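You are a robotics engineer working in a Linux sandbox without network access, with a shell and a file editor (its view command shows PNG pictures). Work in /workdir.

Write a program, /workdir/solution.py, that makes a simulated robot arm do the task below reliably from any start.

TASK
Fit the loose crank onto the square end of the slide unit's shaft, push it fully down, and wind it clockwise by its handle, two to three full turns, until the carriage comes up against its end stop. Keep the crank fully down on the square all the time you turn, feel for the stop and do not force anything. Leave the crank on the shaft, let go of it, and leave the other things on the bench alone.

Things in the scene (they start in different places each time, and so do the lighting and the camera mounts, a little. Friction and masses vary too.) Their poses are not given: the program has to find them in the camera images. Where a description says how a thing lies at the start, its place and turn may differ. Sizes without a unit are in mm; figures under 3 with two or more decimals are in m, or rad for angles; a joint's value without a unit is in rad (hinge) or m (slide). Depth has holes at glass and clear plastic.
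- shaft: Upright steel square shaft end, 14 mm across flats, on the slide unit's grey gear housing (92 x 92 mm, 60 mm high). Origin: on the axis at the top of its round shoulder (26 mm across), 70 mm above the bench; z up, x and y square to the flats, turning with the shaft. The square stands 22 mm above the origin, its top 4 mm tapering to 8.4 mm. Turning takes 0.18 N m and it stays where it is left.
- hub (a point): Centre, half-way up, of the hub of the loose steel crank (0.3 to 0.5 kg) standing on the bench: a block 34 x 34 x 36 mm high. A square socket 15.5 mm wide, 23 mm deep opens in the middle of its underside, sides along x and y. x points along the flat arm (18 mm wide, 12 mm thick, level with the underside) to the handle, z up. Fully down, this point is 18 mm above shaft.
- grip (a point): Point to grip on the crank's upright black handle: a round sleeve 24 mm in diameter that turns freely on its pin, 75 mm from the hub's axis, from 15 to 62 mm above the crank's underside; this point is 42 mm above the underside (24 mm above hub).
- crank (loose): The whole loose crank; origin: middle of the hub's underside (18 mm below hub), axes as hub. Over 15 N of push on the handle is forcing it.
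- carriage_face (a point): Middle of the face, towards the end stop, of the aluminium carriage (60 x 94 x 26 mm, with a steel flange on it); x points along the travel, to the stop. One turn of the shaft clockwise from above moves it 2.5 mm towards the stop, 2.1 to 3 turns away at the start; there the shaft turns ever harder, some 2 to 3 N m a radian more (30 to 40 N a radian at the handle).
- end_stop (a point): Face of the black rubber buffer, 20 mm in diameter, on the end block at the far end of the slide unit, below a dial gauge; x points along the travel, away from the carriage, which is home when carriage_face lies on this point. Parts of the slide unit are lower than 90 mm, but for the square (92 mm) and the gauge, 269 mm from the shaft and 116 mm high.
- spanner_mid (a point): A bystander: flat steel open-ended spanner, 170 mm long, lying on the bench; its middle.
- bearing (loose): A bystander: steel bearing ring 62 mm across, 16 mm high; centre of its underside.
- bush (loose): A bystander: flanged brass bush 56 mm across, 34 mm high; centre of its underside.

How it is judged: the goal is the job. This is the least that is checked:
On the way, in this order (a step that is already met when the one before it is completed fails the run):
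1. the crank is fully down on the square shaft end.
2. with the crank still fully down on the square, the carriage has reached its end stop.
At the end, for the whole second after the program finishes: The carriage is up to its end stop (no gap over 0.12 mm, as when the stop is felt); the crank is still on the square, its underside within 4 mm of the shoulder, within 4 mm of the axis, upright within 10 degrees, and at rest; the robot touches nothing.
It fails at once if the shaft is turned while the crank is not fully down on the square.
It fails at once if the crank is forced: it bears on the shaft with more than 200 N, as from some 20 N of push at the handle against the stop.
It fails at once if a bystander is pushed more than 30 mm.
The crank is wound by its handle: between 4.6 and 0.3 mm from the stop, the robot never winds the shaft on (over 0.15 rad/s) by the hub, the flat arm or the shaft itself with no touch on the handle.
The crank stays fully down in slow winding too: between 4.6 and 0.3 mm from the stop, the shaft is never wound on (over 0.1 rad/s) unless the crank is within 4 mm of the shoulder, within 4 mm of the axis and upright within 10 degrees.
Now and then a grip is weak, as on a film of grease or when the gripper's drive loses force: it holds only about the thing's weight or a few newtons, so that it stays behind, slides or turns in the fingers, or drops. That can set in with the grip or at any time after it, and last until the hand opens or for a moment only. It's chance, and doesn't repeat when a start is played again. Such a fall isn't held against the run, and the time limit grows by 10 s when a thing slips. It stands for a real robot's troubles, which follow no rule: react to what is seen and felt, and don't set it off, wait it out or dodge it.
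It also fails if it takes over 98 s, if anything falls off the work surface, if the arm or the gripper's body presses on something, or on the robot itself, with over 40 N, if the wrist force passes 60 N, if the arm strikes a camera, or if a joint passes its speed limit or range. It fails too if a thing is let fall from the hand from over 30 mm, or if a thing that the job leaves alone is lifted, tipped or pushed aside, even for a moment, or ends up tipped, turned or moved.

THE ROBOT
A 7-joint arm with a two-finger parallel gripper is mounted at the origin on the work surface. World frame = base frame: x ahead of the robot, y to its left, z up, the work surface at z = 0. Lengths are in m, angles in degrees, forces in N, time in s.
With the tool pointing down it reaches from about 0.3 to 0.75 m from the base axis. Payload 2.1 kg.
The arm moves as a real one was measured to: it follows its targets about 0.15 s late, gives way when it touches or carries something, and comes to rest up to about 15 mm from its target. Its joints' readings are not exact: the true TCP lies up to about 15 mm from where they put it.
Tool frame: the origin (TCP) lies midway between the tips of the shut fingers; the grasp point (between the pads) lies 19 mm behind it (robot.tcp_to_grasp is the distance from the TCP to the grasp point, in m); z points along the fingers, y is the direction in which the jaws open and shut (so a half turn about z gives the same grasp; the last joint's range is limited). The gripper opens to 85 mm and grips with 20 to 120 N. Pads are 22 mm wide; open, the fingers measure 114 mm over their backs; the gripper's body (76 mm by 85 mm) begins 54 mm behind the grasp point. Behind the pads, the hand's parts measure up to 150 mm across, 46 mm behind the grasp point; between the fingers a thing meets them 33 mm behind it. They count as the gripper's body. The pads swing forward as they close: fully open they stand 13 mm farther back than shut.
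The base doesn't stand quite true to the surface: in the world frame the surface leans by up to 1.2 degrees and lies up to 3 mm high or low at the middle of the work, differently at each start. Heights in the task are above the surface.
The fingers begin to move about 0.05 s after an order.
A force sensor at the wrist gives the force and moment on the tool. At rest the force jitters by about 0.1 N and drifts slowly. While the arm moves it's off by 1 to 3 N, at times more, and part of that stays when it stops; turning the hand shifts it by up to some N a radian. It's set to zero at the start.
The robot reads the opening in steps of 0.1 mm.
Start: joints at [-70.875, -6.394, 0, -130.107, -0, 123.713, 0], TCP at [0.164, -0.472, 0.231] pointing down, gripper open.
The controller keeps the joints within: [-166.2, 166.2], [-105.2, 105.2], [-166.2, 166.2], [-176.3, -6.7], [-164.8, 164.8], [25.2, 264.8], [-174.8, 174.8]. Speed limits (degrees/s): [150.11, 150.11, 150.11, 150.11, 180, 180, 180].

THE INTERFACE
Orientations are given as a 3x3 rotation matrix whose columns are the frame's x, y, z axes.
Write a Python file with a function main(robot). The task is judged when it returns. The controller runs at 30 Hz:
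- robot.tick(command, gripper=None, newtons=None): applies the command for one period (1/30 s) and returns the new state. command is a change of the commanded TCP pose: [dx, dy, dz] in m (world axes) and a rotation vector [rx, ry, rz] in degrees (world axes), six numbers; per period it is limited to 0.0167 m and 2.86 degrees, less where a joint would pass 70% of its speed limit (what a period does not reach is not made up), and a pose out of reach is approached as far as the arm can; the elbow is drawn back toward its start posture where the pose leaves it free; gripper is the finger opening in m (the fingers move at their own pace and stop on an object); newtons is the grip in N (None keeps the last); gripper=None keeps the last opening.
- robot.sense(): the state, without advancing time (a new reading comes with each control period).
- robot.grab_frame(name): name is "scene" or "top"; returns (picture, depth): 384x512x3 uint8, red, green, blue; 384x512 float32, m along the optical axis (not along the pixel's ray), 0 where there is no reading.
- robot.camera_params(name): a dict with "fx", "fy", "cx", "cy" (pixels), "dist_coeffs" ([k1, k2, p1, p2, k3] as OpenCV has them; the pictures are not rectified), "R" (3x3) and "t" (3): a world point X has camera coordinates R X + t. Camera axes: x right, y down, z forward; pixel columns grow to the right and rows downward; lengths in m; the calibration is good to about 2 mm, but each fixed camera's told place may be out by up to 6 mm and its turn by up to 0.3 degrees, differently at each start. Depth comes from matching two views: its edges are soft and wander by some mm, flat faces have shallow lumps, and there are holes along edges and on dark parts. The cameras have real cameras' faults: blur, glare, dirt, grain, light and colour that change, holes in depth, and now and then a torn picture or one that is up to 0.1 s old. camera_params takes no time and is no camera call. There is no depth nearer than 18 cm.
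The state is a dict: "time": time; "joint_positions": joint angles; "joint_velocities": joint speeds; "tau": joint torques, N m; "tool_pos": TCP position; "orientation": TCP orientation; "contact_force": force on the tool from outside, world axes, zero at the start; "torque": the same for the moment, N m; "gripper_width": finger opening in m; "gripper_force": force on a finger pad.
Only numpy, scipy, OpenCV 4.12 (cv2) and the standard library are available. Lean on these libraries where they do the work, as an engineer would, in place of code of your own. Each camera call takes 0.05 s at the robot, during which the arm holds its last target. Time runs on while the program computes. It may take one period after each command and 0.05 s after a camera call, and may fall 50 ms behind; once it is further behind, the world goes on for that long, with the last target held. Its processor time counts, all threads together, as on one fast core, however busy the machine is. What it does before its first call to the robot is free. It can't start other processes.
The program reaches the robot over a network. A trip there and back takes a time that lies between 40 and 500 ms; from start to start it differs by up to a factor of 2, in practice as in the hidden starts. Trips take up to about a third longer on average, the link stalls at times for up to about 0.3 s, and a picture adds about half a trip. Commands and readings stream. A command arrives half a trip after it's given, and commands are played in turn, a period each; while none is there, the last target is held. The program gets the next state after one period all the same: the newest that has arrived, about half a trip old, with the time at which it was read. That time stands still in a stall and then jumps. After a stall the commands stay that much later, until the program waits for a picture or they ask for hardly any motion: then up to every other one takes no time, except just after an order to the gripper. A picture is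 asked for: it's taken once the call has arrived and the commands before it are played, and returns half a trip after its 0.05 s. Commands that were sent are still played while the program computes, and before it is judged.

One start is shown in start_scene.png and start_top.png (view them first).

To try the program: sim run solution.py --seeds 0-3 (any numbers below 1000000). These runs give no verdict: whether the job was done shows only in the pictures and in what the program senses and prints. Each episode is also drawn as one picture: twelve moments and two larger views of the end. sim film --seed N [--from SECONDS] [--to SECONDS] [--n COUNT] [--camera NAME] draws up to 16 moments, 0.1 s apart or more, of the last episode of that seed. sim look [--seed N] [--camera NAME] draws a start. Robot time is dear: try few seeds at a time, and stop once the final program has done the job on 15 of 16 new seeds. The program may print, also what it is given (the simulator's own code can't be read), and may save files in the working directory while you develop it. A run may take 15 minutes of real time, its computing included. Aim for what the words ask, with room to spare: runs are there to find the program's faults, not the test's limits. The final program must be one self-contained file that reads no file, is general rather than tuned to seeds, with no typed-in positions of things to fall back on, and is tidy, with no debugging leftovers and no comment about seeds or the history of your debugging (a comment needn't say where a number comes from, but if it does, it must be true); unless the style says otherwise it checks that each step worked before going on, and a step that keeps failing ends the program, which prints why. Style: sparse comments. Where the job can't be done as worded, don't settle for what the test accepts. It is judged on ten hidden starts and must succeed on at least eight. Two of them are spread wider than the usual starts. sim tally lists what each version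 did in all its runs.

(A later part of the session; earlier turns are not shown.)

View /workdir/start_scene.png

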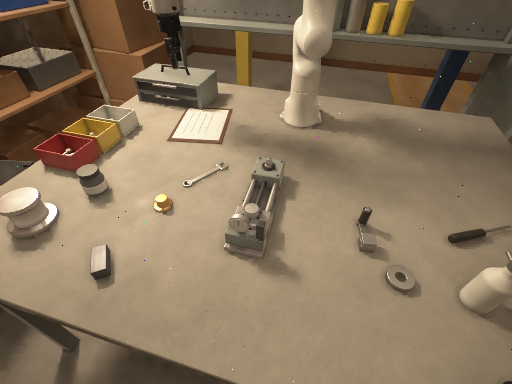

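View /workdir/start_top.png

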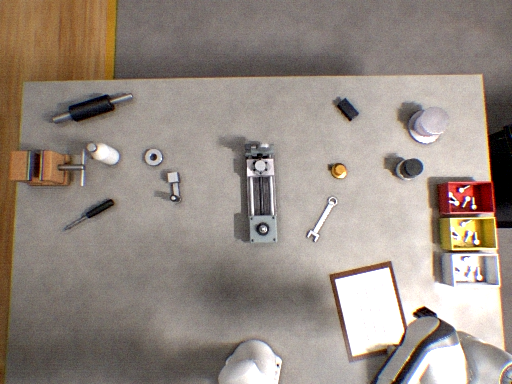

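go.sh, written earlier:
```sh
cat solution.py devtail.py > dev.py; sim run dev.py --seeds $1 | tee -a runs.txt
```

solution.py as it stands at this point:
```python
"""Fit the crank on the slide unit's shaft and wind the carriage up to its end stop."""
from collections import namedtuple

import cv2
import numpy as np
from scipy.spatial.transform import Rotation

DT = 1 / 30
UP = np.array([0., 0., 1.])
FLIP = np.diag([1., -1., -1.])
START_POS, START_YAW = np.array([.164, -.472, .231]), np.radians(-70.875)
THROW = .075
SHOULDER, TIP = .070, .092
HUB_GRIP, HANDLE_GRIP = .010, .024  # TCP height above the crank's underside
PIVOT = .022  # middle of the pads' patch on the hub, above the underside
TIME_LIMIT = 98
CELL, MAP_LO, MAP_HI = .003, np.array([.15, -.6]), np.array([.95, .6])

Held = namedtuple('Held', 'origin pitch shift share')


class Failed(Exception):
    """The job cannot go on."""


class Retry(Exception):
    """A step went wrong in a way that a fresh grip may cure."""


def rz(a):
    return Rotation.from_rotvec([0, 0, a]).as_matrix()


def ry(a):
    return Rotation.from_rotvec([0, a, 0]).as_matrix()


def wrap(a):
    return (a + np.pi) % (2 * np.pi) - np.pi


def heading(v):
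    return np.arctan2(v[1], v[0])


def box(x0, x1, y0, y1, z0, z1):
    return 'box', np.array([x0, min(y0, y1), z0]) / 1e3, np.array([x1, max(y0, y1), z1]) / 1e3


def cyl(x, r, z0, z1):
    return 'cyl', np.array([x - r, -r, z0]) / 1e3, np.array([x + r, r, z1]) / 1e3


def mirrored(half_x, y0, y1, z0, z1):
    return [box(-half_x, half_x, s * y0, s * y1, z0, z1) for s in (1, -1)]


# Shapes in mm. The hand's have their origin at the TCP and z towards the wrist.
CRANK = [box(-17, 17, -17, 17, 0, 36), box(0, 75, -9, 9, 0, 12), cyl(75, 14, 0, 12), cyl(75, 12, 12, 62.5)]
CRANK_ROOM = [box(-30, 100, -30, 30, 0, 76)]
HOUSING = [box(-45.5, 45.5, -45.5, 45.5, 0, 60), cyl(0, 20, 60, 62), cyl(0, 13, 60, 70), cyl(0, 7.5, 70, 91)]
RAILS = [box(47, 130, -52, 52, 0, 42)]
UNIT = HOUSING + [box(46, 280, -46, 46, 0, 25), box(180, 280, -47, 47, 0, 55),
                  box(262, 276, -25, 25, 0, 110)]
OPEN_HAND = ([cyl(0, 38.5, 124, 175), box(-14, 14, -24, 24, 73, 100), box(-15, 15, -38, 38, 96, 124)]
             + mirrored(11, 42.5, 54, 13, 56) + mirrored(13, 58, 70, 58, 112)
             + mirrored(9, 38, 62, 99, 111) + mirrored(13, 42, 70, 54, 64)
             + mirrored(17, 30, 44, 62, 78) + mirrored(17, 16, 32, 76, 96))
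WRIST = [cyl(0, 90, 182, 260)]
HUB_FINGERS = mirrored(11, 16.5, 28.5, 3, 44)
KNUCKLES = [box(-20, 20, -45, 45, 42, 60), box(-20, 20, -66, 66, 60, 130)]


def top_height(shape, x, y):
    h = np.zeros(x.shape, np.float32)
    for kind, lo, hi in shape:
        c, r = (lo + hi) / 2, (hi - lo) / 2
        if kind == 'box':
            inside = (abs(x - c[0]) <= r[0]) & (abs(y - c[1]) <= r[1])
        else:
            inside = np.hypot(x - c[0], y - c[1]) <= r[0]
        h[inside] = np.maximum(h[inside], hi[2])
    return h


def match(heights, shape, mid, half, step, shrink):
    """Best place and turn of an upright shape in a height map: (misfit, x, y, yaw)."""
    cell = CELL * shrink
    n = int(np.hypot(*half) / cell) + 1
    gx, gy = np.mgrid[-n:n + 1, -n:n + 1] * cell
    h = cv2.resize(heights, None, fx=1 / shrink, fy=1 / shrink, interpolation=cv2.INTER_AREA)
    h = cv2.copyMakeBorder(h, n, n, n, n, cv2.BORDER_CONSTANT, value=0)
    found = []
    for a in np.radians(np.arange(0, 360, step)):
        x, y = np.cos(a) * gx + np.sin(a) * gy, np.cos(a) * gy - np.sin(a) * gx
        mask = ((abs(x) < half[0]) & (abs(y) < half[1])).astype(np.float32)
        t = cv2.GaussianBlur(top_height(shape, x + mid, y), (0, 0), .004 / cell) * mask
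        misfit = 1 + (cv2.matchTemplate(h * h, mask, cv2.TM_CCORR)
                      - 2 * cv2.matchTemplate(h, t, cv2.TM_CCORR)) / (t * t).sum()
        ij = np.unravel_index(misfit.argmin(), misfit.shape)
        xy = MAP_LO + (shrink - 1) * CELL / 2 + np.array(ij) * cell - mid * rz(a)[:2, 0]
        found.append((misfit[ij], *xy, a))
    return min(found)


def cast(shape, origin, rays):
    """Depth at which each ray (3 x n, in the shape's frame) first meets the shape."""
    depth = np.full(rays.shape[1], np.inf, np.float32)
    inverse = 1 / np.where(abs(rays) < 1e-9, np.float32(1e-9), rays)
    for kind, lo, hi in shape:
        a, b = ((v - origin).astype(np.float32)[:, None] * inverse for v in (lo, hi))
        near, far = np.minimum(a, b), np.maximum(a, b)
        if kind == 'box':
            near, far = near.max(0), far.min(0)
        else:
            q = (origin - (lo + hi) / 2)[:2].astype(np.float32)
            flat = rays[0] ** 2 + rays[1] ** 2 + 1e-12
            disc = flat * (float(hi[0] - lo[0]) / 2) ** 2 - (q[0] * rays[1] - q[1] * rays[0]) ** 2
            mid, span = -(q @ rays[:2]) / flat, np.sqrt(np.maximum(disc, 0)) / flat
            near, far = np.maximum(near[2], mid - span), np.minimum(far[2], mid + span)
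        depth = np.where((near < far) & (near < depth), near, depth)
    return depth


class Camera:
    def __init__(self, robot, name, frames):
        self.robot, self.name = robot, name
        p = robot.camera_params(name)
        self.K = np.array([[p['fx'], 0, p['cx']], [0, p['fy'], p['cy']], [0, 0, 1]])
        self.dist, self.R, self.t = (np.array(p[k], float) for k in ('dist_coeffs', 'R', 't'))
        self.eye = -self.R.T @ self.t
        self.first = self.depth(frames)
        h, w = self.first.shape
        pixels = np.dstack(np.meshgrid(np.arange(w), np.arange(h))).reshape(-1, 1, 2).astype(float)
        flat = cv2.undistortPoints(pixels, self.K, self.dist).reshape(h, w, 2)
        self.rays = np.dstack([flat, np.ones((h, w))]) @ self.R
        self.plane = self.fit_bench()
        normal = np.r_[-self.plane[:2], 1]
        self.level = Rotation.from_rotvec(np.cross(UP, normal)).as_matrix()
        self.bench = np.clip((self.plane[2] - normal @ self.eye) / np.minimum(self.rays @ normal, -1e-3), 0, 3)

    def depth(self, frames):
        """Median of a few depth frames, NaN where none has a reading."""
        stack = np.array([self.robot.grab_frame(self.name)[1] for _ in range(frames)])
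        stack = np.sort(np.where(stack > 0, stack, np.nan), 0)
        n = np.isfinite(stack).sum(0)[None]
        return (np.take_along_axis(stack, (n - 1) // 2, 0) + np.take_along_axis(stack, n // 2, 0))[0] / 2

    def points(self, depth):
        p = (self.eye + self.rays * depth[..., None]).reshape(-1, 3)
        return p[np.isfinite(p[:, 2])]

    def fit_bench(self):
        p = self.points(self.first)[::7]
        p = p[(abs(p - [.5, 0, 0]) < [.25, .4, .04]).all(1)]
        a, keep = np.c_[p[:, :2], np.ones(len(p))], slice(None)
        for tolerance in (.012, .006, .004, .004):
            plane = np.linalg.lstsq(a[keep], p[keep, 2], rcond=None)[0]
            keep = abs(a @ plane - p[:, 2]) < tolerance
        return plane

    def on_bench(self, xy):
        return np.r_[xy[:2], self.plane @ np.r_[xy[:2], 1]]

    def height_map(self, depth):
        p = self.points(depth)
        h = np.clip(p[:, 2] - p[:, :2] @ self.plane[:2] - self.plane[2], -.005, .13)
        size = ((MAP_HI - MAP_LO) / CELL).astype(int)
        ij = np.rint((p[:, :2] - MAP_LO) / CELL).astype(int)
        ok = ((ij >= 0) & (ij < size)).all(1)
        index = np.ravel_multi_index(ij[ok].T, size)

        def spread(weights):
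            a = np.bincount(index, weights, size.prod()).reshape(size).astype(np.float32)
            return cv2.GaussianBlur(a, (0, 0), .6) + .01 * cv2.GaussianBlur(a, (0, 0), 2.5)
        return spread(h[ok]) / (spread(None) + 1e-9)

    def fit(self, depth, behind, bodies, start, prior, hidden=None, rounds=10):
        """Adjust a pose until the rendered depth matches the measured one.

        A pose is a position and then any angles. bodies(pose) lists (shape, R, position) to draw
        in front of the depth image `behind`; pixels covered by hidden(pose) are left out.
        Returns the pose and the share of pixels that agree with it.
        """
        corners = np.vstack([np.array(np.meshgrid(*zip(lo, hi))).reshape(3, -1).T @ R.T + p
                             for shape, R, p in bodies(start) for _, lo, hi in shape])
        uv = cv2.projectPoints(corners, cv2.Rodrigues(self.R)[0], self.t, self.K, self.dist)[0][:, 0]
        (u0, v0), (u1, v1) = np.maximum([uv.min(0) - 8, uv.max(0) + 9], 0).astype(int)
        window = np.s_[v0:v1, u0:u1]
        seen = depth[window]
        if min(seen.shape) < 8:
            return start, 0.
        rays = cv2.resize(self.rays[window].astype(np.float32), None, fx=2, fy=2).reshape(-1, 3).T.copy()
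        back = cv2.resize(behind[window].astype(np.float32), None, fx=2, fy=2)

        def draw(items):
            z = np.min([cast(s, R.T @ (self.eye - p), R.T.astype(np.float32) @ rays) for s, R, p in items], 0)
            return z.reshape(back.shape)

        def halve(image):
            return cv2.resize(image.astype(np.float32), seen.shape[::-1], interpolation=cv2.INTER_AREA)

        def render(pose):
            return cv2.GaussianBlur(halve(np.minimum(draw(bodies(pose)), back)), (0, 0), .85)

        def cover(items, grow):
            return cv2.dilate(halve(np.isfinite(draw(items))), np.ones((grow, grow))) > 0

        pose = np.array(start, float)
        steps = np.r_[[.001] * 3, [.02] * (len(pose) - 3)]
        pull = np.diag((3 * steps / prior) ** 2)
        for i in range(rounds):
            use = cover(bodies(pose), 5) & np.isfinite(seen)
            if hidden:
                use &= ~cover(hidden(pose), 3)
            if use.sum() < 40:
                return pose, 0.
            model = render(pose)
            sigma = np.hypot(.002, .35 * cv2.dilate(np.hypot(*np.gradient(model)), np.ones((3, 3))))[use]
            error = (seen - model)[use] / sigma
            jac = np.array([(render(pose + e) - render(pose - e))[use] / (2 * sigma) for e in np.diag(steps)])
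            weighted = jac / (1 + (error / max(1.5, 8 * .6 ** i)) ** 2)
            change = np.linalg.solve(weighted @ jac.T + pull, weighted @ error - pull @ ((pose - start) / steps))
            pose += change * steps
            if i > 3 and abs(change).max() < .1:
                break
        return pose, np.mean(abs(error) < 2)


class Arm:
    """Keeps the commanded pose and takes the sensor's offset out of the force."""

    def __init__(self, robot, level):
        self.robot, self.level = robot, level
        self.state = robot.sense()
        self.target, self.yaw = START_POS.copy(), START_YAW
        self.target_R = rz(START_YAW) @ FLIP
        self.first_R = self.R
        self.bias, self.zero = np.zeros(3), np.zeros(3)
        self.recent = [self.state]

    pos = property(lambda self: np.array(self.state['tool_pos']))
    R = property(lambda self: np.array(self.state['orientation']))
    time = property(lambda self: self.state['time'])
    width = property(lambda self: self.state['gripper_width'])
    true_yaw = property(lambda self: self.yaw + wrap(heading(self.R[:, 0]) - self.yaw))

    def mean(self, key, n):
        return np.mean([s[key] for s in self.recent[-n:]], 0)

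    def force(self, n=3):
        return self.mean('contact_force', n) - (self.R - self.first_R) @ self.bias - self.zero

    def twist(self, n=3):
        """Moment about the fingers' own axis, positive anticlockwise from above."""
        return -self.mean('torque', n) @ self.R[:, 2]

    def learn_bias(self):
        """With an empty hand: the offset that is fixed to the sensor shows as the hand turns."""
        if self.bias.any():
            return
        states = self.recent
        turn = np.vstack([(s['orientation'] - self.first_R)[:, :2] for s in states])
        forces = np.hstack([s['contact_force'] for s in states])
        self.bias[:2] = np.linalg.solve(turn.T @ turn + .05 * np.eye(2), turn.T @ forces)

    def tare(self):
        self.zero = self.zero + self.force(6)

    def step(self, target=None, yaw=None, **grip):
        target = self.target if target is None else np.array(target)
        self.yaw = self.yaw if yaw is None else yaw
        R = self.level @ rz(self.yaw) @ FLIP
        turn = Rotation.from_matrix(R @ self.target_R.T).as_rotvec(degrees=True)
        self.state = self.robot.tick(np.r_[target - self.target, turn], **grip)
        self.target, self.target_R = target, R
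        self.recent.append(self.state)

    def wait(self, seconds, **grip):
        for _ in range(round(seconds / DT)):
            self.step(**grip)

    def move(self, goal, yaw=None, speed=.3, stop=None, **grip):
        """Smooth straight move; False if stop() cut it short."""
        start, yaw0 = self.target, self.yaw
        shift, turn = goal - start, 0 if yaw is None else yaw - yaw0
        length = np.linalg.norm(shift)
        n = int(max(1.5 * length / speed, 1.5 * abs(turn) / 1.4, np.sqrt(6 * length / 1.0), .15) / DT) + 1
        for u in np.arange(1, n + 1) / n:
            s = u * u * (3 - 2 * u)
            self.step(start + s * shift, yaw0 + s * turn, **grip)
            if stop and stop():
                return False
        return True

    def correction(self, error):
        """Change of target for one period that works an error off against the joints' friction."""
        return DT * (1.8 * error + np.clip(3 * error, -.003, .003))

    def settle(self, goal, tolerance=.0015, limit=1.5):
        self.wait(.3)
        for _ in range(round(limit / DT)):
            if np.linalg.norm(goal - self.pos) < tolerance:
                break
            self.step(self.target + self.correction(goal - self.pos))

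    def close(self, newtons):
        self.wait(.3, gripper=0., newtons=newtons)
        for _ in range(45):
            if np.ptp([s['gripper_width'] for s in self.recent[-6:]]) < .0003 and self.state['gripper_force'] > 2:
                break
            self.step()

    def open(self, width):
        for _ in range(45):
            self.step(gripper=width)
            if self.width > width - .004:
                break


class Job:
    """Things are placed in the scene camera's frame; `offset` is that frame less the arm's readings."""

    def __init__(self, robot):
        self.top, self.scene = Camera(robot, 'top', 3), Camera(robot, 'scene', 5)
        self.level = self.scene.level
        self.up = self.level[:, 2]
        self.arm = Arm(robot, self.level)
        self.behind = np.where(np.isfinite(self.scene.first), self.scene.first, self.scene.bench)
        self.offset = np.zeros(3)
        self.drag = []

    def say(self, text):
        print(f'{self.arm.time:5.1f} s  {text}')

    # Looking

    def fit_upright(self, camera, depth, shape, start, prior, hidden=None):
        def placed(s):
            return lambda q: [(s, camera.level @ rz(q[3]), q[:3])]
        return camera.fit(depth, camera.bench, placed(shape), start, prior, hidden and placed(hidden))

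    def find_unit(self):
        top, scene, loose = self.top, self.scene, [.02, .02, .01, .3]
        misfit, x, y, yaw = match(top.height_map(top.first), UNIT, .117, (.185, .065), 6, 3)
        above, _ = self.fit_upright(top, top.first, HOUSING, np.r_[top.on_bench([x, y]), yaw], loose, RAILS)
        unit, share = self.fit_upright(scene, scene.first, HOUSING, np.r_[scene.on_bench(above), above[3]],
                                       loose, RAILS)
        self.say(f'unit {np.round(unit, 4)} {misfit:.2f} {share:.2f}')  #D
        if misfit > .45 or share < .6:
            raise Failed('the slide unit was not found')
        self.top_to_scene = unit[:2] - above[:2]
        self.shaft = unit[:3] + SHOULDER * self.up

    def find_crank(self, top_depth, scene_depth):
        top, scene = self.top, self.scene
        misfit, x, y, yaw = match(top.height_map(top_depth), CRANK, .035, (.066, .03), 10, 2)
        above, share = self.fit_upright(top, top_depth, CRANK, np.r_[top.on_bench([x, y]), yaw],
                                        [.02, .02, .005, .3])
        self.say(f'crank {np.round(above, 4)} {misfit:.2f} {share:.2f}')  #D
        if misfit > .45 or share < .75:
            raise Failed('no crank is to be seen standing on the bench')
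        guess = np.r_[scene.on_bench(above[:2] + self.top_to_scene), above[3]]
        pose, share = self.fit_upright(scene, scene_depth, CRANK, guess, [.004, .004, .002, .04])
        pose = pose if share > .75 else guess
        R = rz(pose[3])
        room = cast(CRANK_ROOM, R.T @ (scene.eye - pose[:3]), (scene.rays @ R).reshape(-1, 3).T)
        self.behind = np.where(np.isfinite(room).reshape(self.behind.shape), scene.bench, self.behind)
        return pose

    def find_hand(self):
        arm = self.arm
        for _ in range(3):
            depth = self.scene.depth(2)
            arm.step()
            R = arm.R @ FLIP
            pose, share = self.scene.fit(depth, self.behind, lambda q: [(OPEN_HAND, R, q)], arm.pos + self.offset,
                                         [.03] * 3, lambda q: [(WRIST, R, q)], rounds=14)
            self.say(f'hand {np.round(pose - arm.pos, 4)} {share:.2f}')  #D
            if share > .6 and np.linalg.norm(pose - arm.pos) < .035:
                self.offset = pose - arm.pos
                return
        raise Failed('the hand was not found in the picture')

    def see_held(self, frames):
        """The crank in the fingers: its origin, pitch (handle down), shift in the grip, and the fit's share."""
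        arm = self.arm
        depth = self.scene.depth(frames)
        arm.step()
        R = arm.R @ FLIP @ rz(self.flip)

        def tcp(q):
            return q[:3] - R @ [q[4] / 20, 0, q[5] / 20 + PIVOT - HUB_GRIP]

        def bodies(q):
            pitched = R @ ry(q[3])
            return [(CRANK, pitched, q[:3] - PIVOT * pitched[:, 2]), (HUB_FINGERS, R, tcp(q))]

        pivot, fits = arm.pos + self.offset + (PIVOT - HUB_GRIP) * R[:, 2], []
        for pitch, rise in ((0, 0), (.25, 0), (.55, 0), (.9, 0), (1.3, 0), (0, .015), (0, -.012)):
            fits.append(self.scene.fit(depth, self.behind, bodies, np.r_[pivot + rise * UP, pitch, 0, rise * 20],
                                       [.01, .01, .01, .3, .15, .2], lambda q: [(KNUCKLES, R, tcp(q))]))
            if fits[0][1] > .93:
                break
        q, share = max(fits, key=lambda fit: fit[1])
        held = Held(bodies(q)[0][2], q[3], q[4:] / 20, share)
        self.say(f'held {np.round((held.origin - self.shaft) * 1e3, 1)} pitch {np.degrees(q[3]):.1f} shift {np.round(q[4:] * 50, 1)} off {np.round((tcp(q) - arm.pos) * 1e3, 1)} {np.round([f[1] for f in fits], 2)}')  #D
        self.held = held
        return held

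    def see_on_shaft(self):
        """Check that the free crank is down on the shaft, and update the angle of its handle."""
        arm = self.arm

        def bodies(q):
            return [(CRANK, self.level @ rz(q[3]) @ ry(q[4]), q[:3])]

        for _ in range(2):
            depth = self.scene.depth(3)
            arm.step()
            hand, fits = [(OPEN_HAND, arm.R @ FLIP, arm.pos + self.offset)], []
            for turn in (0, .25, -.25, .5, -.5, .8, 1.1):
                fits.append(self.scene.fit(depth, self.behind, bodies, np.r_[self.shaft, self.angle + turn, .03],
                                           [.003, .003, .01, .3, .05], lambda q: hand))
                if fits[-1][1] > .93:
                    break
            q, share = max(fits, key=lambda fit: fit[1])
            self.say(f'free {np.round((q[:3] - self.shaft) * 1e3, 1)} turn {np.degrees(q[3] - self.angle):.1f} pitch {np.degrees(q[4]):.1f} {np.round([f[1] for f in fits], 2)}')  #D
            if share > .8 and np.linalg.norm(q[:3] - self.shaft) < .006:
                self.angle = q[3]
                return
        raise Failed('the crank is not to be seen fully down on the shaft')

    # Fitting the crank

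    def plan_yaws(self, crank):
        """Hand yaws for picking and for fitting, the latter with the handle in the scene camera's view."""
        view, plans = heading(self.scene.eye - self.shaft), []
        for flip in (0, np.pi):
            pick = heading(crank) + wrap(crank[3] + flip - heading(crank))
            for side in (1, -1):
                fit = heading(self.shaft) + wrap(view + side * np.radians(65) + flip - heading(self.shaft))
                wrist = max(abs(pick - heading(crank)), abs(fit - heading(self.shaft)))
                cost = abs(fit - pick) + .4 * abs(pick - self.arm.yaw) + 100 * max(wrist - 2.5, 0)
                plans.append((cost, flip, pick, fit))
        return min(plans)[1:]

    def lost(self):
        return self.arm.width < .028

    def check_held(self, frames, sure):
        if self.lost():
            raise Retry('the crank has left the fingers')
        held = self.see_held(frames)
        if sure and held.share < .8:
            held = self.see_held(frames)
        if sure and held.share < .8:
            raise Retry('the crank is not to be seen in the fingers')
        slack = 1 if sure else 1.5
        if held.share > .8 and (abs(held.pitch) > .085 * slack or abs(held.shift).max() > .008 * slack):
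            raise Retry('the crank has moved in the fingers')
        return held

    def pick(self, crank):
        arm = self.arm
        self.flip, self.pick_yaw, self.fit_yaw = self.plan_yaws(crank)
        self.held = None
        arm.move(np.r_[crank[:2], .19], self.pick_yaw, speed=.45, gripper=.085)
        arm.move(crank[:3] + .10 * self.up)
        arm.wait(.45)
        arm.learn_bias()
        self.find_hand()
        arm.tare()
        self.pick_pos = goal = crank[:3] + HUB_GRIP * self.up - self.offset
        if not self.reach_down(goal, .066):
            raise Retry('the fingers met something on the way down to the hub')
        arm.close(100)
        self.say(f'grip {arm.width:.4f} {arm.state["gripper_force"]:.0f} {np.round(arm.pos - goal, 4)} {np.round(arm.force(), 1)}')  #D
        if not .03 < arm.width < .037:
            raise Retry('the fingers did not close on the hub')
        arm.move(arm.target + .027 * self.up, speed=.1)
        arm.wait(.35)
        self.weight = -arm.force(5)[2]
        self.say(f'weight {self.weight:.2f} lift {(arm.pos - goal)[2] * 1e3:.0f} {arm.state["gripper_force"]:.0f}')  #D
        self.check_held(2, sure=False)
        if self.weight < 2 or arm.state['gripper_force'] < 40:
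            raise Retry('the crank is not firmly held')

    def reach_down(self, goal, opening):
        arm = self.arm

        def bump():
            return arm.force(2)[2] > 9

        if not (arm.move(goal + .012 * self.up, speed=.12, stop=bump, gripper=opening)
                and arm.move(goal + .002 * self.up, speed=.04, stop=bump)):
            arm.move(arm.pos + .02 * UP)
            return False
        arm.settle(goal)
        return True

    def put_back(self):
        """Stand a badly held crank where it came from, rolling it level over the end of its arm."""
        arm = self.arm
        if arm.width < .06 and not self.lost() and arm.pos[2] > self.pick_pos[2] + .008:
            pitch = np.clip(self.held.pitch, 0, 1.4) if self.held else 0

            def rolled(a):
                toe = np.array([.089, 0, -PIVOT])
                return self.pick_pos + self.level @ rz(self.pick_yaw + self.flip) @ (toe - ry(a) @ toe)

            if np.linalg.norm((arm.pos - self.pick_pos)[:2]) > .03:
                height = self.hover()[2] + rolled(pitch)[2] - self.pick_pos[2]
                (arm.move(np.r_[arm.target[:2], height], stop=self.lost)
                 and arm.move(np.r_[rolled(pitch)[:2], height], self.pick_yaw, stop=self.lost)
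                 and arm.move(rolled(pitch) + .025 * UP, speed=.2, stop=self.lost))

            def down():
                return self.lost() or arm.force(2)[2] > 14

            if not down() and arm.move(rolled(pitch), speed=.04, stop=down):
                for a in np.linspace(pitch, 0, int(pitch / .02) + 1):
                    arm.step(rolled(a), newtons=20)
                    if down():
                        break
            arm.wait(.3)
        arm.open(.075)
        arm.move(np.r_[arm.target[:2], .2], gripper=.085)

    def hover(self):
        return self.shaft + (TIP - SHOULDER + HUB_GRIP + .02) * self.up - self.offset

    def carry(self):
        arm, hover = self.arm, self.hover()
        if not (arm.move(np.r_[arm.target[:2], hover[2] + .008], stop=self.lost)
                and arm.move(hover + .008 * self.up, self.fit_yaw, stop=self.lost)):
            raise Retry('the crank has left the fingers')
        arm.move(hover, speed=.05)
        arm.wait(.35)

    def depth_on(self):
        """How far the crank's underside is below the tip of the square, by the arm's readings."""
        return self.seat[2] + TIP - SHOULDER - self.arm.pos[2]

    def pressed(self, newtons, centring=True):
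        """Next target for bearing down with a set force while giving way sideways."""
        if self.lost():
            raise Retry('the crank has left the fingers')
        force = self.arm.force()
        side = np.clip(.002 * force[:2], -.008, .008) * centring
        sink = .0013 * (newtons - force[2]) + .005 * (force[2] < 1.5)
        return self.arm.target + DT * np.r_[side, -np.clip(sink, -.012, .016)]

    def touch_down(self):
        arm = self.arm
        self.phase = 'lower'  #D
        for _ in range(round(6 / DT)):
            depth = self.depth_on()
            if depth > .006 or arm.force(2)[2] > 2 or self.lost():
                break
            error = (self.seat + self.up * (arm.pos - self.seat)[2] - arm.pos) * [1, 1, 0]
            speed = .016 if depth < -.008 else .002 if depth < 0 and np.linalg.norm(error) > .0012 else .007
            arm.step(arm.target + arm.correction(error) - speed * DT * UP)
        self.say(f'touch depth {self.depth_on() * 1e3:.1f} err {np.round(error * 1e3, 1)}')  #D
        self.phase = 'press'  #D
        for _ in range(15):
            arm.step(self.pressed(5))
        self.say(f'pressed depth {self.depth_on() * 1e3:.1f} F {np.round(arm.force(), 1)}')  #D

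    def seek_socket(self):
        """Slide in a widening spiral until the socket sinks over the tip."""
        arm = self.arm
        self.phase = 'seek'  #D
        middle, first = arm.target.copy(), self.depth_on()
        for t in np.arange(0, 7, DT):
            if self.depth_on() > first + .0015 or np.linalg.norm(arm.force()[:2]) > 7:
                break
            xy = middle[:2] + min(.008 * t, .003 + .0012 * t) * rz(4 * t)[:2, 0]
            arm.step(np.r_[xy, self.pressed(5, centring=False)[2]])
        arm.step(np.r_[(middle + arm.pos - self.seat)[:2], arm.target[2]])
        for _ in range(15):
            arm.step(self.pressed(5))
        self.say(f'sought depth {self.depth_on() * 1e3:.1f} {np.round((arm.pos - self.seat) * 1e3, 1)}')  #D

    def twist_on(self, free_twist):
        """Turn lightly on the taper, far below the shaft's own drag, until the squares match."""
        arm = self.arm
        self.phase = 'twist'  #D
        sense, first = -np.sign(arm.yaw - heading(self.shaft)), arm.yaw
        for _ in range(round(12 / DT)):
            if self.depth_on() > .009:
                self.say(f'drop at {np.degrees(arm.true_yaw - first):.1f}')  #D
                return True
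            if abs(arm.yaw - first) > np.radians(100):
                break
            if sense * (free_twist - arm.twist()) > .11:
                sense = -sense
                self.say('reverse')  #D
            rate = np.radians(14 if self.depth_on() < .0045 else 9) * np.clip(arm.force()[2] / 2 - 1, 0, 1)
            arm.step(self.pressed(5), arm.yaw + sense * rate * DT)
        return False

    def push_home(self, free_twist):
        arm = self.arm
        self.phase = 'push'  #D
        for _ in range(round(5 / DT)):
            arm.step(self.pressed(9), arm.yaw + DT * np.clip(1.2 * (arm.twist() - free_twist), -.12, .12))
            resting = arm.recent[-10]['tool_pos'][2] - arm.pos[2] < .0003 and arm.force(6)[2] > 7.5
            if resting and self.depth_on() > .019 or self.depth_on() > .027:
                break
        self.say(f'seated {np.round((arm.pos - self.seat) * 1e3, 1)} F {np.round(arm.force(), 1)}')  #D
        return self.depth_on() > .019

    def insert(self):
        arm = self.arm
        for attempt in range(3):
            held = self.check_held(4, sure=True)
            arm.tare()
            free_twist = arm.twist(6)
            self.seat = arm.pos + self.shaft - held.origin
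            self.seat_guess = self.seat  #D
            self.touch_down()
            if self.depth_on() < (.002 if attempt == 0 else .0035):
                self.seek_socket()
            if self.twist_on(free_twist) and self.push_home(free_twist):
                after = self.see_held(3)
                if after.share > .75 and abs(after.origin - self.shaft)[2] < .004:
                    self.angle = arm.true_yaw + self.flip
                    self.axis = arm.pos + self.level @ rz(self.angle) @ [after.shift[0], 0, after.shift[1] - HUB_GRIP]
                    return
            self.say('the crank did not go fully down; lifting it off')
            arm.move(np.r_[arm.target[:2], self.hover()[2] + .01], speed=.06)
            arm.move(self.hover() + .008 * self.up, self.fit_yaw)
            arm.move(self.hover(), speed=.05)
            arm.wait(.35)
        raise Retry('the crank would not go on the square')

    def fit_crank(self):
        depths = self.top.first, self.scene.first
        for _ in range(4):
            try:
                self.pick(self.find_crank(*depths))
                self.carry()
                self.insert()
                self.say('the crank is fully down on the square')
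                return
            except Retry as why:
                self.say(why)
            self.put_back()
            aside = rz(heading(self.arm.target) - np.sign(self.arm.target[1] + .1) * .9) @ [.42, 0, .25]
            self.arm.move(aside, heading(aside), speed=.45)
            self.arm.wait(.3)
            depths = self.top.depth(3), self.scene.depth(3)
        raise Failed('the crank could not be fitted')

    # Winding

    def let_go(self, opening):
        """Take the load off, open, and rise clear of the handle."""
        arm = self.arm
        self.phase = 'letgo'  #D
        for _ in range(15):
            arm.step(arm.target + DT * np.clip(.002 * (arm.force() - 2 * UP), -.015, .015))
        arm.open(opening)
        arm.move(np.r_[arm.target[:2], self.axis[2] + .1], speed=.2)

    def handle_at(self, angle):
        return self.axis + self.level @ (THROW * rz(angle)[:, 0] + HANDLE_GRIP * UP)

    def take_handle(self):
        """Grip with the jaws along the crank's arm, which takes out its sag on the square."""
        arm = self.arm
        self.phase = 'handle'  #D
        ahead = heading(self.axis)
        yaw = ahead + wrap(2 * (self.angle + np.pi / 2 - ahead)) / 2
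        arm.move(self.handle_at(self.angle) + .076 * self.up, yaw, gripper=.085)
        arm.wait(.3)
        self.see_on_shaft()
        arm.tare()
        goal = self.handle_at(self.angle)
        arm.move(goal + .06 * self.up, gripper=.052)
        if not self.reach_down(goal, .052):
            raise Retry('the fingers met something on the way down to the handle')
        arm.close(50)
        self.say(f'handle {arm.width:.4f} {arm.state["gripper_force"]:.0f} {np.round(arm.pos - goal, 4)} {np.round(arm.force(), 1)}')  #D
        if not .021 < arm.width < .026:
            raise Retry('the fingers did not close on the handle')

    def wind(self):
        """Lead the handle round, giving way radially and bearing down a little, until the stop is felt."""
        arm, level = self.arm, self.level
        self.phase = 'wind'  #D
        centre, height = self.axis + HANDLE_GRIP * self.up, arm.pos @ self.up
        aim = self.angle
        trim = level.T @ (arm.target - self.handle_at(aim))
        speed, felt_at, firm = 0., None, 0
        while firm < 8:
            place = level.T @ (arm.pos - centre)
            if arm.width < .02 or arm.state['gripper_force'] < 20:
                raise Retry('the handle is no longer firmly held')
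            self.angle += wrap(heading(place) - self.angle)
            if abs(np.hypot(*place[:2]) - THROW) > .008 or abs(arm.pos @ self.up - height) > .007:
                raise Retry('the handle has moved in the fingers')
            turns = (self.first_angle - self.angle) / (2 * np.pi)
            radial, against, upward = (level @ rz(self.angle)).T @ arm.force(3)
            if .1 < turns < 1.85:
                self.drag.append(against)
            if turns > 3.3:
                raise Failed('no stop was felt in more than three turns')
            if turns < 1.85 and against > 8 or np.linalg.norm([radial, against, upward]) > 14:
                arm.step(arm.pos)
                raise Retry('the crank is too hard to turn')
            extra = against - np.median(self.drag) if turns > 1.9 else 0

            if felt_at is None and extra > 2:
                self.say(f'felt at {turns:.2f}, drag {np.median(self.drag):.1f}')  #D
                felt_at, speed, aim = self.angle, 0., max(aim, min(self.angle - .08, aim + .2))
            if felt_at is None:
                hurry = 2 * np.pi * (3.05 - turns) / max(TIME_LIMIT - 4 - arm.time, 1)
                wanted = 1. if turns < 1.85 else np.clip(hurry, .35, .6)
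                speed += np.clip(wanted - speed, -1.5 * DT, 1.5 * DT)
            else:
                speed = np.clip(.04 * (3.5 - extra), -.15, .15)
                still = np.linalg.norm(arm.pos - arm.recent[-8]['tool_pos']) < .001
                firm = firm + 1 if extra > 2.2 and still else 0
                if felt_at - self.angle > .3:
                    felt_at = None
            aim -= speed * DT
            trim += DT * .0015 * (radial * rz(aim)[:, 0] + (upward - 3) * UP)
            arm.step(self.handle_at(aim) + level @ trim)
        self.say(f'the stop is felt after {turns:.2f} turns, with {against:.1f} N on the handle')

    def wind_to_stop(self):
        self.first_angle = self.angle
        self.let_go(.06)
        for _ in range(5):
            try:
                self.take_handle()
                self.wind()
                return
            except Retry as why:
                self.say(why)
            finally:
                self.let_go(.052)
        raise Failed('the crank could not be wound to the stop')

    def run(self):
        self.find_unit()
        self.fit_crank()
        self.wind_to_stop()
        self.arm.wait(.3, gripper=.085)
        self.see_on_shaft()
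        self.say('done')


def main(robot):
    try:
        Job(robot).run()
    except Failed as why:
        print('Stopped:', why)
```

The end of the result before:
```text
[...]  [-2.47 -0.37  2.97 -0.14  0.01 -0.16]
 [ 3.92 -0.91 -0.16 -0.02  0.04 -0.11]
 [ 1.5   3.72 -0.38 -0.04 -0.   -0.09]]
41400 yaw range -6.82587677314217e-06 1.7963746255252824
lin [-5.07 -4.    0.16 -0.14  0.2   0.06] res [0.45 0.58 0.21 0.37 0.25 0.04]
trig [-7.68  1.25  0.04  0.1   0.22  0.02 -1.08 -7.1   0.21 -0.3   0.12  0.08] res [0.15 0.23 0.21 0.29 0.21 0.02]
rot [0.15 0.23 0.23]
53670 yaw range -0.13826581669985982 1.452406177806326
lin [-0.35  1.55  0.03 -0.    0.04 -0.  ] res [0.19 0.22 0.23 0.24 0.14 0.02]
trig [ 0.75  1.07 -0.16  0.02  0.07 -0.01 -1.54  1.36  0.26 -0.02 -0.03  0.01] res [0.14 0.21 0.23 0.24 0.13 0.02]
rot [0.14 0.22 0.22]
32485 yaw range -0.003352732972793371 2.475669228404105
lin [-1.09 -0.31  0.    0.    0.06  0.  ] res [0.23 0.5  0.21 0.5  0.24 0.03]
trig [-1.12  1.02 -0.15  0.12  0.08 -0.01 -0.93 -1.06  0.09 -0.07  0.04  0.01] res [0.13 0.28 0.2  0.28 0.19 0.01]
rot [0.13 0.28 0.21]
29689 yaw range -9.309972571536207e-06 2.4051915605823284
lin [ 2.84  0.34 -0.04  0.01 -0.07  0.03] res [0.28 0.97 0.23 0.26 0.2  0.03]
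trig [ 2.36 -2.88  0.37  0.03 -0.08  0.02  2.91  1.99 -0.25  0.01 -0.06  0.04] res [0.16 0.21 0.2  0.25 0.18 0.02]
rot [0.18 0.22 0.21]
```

```bash
cd /workdir; python3 - <<'E'
s=open('solution.py').read()
def rep(a,b):
    global s
    assert s.count(a)==1,(s.count(a),a); s=s.replace(a,b)
a=s.index("    def twist(self"); b=s.index("    def tare(self")
s=s[:a]+'''    def yaw_terms(self, state):
        turned = heading(state['orientation'][:, 0]) - START_YAW
        return np.array([np.sin(turned), 1 - np.cos(turned)])

    def twist(self, n=3):
        """Moment about the fingers' own axis, positive anticlockwise from above."""
        return -self.mean('torque', n) @ self.R[:, 2] - self.yaw_terms(self.state) @ self.twist_bias

    def learn_bias(self, states):
        """Fit the offsets that come with turning the hand, from readings taken out of contact."""
        self.free += states

        def ridge(rows, values):
            return np.linalg.solve(rows.T @ rows + .02 * np.eye(2), rows.T @ values)

        self.bias[:2] = ridge(np.vstack([(s['orientation'] - self.first_R)[:2, :2] for s in self.free]),
                              np.hstack([s['contact_force'][:2] for s in self.free]))
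        self.twist_bias = ridge(np.array([self.yaw_terms(s) for s in self.free]),
                                np.array([-s['torque'] @ s['orientation'][:, 2] for s in self.free]))

'''+s[b:]
rep("""        self.bias, self.zero = np.zeros(3), np.zeros(3)
        self.recent = [self.state]
""","""        self.bias, self.zero, self.twist_bias = np.zeros(3), np.zeros(3), np.zeros(2)
        self.recent, self.free = [self.state], []
""")
rep("""    def step(self, target=None, yaw=None, **grip):""","""    def step(self, target=None, yaw=None, lean=(0, 0, 0), **grip):""")
rep("R = self.level @ rz(self.yaw) @ FLIP","R = Rotation.from_rotvec(lean).as_matrix() @ self.level @ rz(self.yaw) @ FLIP")
rep("""    def correction(self, error):
        \"\"\"Change of target for one period that works an error off against the joints' friction.\"\"\"
        return DT * (1.8 * error + np.clip(3 * error, -.003, .003))
""","""    def ahead(self):
        \"\"\"Where the TCP will be by the time a command given now takes effect.\"\"\"
        old = self.recent[-5]
        return self.pos + .25 * (self.pos - old['tool_pos']) / max(self.time - old['time'], .1)

    def correction(self, error):
        \"\"\"Change of target for one period that works an error off against the joints' friction.\"\"\"
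        return DT * (2.5 * error + np.clip(3 * error, -.003, .003))
""")
rep("""            if np.linalg.norm(goal - self.pos) < tolerance:
                break
            self.step(self.target + self.correction(goal - self.pos))
""","""            error = goal - self.ahead()
            if np.linalg.norm(error) < tolerance:
                break
            self.step(self.target + self.correction(error))

    def give_way(self, bearing=0., **grip):
        self.step(self.target + DT * np.clip(.002 * (self.force() - bearing * UP), -.015, .015), **grip)
""")
rep("error = (self.seat + self.up * (arm.pos - self.seat)[2] - arm.pos) * [1, 1, 0]","error = (self.seat + self.up * (arm.pos - self.seat)[2] - arm.ahead()) * [1, 1, 0]")
rep("""            arm.step(arm.target + DT * np.clip(.002 * (arm.force() - 2 * UP), -.015, .015))
""","""            arm.give_way(2)
""")
rep("""        arm.close(50)
""","""        for width in np.arange(.034, .0215, -.011 * DT):
            arm.give_way(gripper=width, newtons=20)
        for _ in range(8):
            arm.give_way(1)
        arm.close(50)
""")
rep("""cost = abs(fit - pick) + .4 * abs(pick - self.arm.yaw) + 100 * max(wrist - 2.5, 0)
""","""cost = abs(fit - pick) + .4 * abs(pick - self.arm.yaw) + 100 * max(wrist - 2.5, 0)
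                cost += 4 * (np.ptp([START_YAW, pick, fit]) < .9)  # too little turn to learn the sensor's offset
""")
rep("""        self.held = None
        arm.move(np.r_""","""        self.held, since = None, len(arm.recent)
        arm.move(np.r_""")
rep("arm.learn_bias()","arm.learn_bias(arm.recent[since:])")
rep("arm, hover = self.arm, self.hover()","arm, hover, since = self.arm, self.hover(), len(self.arm.recent)")
rep("""        arm.move(hover, speed=.05)
        arm.wait(.35)
""","""        arm.move(hover, speed=.05)
        arm.wait(.35)
        arm.learn_bias(arm.recent[since:])
""")
rep("self.weight < 2 or","self.weight < 1.5 or")
rep("arm.target + .027 * self.up","arm.target + .032 * self.up")
rep("""        self.shaft = unit[:3] + SHOULDER * self.up
""","""        self.shaft = unit[:3] + SHOULDER * self.up - HOUSING_BIAS * rz(heading(scene.eye - unit[:3]))[:, 0]
""")
rep("TIME_LIMIT = 98\n","HOUSING_BIAS = .0012  # the housing fits this much too near the camera\nTIME_LIMIT = 98\n")
rep("""            trim += DT * .0015 * (radial * rz(aim)[:, 0] + (upward - 3) * UP)
            arm.step(self.handle_at(aim) + level @ trim)
""","""            trim += DT * .001 * (radial * rz(aim)[:, 0] + (upward - 3) * UP)
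            moving = min(moving + 2 * DT, 1)
            lead, lean = arm.friction_lead(-rz(self.angle - .15 * speed)[:, 1])
            arm.step(self.handle_at(aim) + level @ trim + moving * lead, lean=moving * lean)
""")
rep("speed, felt_at, firm = 0., None, 0","speed, moving, felt_at, firm = 0., 0., None, 0")
rep("trim = level.T @ (arm.target - self.handle_at(aim))","trim = level.T @ (arm.pos - self.handle_at(aim)) - .002 * rz(heading(centre))[:, 0]")
rep("""    def settle(self,""","""    def friction_lead(self, direction):
        \"\"\"Shift and lean of the target that carry the joints' dry friction for a level motion.\"\"\"
        base = rz(heading(self.pos))
        outward, around, _ = np.tanh(base.T @ direction / .12)
        return base @ [.004 * outward, .002 * around, -.0013 * outward], base[:, 1] * .012 * outward

    def settle(self,""")
open('solution.py','w').write(s)
E
sh go.sh 3-6
```

```text
seed 3: ran (57.5 s, 0.44 s of it while the program computed)
  peaks (forces smoothed over 0.04 s; joint_speed as a share of its limit): {'wrist_N': 10.49, 'joint_speed': 0.4}
  printed:
      1.2 s  unit [ 0.4413  0.0484 -0.0052  0.0488] 0.13 0.98
      1.2 s  crank [3.9010e-01 3.1600e-01 3.6000e-03 5.6762e+00] 0.12 0.97
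      7.1 s  hand [-0.0056 -0.0014 -0.0037] 0.91
     10.1 s  grip 0.0328 100 [-0.0011 -0.0002 -0.0028] [-1.4 -0.5  4.6]
     10.9 s  weight 3.39 lift 22 99
     11.4 s  held [-44.9 276.5 -46.9] pitch 0.3 shift [-0.8 -1.6] off [-5.  -0.6  1.9] [0.98]
     14.8 s  held [-4.1  0.7 43.4] pitch 0.1 shift [ 0.5 -1.5] off [-3.6  1.8  3.5] [0.95]
     17.8 s  touch depth 2.6 err [-2.8  4.5  0. ]
     18.3 s  pressed depth 4.2 F [1.5 0.2 1.6]
     19.7 s  reverse
     21.4 s  drop at 2.8
     22.8 s  seated [ 1.6 -0.2  0.6] F [-2.5 -0.   9.2]
     23.5 s  held [0.5 0.8 1.8] pitch 1.9 shift [-0.9  1.6] off [-3.6  0.9  1.7] [0.98]
     23.5 s  the crank is fully down on the square
     27.5 s  free [ 0.3 -1.  -0.9] turn 1.5 pitch 0.4 [0.98]
     31.7 s  handle 0.0229 49 [ 0.0021 -0.0011  0.0008] [ 0.2 -0.2  0.8]
     52.7 s  felt at 2.39, drag 2.7
     53.5 s  the stop is felt after 2.40 turns, with 6.4 N on the handle
     56.1 s  free [-0.  0. -1.] turn 6.8 pitch 0.5 [0.99]
     56.1 s  done
    saved 32485
seed 4: ran (71.49 s, 0.47 s of it while the program computed)
  peaks (forces smoothed over 0.04 s; joint_speed as a share of its limit): {'wrist_N': 12.14, 'joint_speed': 0.41}
  printed:
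      1.7 s  unit [ 0.5527 -0.0319  0.0077  6.0416] 0.19 0.98
      1.7 s  crank [ 0.5473  0.2371 -0.0055  2.4493] 0.17 0.98
      6.4 s  hand [-0.0119  0.0002  0.0012] 0.83
     10.4 s  grip 0.0325 100 [0.0036 0.0012 0.0007] [ 0.3 -0.1  2.3]
     11.2 s  weight 2.64 lift 28 99
     11.7 s  held [ -7.1 268.2 -43.6] pitch -4.3 shift [ 2.  -1.1] off [-12.6  -0.9   3. ] [1.]
     15.3 s  held [-3.7  1.4 36.1] pitch 0.9 shift [0.8 1.8] off [-12.1   3.7  -1. ] [0.96]
     18.7 s  touch depth 2.7 err [ 1.2 12.3  0. ]
     19.2 s  pressed depth 4.0 F [-1.2 -0.6  2.8]
     27.2 s  drop at 71.5
     28.9 s  seated [ 1.   0.5 -0.6] F [-1.6  0.1  7.7]
     29.6 s  held [0.8 0.1 0.4] pitch 1.5 shift [ 1.1 -2.3] off [-11.7   3.4   4.1] [0.99]
     29.6 s  the crank is fully down on the square
     33.8 s  free [-0.   0.1 -0. ] turn 2.4 pitch 0.7 [0.98]
     38.6 s  handle 0.0229 48 [-0.0008  0.0032 -0.0003] [ 0.3 -0.  -0.5]
     66.5 s  felt at 2.78, drag 2.8
     67.3 s  the stop is felt after 2.79 turns, with 8.2 N on the handle
     70.1 s  free [ 0.4  0.5 -0.1] turn 4.8 pitch 1.3 [1.]
     70.1 s  done
    saved 29689
seed 5: ran (84.49 s, 0.57 s of it while the program computed)
  peaks (forces smoothed over 0.04 s; joint_speed as a share of its limit): {'wrist_N': 10.38, 'joint_speed': 0.54}
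  printed:
      1.9 s  unit [ 4.9650e-01 -9.5000e-03  4.1000e-03  6.1682e+00] 0.16 0.98
      1.9 s  crank [ 0.4608 -0.3842 -0.0111  1.3025] 0.15 0.98
      6.7 s  hand [0.0006 0.0009 0.0013] 0.90
     10.0 s  grip 0.0328 100 [ 0.0006  0.0009 -0.0037] [-0.3  0.5  3.5]
     10.8 s  weight 0.83 lift 19 14
     11.4 s  held [ -26.2 -378.5  -75.1] pitch 0.2 shift [  2.7 -21.8] off [-1.7  2.2  0.4] [0.98]
     11.4 s  the crank has moved in the fingers
     16.4 s  crank [ 0.4598 -0.3845 -0.0104  1.3059] 0.14 0.96
     21.3 s  hand [0.0004 0.0008 0.0008] 0.91
     24.5 s  grip 0.0326 100 [-0.0001  0.0005 -0.0028] [-0.7  0.7  3.8]
     25.3 s  weight 3.34 lift 20 99
     25.8 s  held [ -26.4 -383.   -52. ] pitch 1.8 shift [-1.8  2.4] off [0.2 1.9 2.6] [0.98]
     30.1 s  held [-9.  -3.6 39.4] pitch 1.8 shift [-0.5  2. ] off [-3.8 -2.4  1.7] [0.99]
     33.2 s  touch depth 3.1 err [-0.3 -1.7  0. ]
     33.7 s  pressed depth 4.2 F [-0.9  1.8  4.3]
     36.4 s  drop at -17.3
     38.6 s  seated [ 0.8  0.  -0.5] F [-1.9 -0.2  8.2]
     39.5 s  held [-1.2 -0.7  1.6] pitch 3.4 shift [-0.7  2.3] off [-4.9 -2.6  3.5] [0.99]
     39.5 s  the crank is fully down on the square
     43.8 s  free [-0.7 -0.4  0.4] turn 0.3 pitch 3.1 [0.98]
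     48.1 s  handle 0.0229 48 [ 0.0019 -0.0016  0.0004] [-0.4 -0.5  2.3]
     79.6 s  felt at 2.98, drag 2.8
     80.4 s  the stop is felt after 2.98 turns, with 6.0 N on the handle
     83.0 s  free [-0.1 -0.3  0.3] turn 7.6 pitch 2.1 [1.]
     83.0 s  done
    saved 34250
seed 6: ran (75.45 s, 0.41 s of it while the program computed)
  peaks (forces smoothed over 0.04 s; joint_speed as a share of its limit): {'wrist_N': 10.87, 'joint_speed': 0.5}
  printed:
      1.9 s  unit [4.776e-01 4.760e-02 3.600e-03 6.224e+00] 0.17 0.98
      1.9 s  crank [ 6.4060e-01 -3.1930e-01  7.0000e-04  4.0725e+00] 0.16 0.95
      5.6 s  hand [-0.002   0.0016 -0.0047] 0.86
      9.4 s  grip 0.0326 100 [ 0.0034  0.     -0.    ] [-0.5  0.1  2.7]
     10.3 s  weight 3.09 lift 25 99
     10.8 s  held [ 175.2 -367.7  -50.2] pitch 6.8 shift [3.6 0.9] off [-2.2  3.5 -6.9] [0.98]
     15.5 s  held [-5.5 -6.7 38.8] pitch 0.5 shift [ 3.9 -1.4] off [-5.8  0.6 -1.4] [0.96]
     18.8 s  touch depth 1.3 err [-1.5  8.7  0. ]
     19.3 s  pressed depth 3.8 F [-0.6 -0.7  1.8]
     21.1 s  reverse
     25.0 s  drop at 0.3
     26.6 s  seated [-0.6 -0.6 -0.6] F [-2.5 -0.2  8.2]
     27.4 s  held [-0.2 -0.3  1.3] pitch 1.2 shift [ 2.3 -1.1] off [-4.4 -0.8  0.3] [0.97]
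     27.4 s  the crank is fully down on the square
     31.9 s  free [ 0.2 -0.2  0.8] turn -1.9 pitch 2.2 [0.98]
     36.8 s  handle 0.0237 19 [ 0.0039 -0.0015  0.0011] [-0.8 -0.2  2.5]
     36.8 s  the handle is no longer firmly held
     39.8 s  free [ 0.2 -0.2  0.8] turn 0.6 pitch 1.5 [0.98]
     44.9 s  handle 0.0229 49 [ 0.0038 -0.0013  0.0014] [-0.3 -0.2  1.7]
     70.3 s  felt at 2.65, drag 2.8
     71.2 s  the stop is felt after 2.65 turns, with 6.8 N on the handle
     74.0 s  free [ 0.4 -0.8  0.1] turn 7.6 pitch 0.2 [0.98]
     74.0 s  done
    saved 52572
seed 3 drawn, picture: /workdir/pics/film_16_3.png
seed 4 drawn, picture: /workdir/pics/film_16_4.png
seed 5 drawn, picture: /workdir/pics/film_16_5.png
seed 6 drawn, picture: /workdir/pics/film_16_6.png
4 run
```

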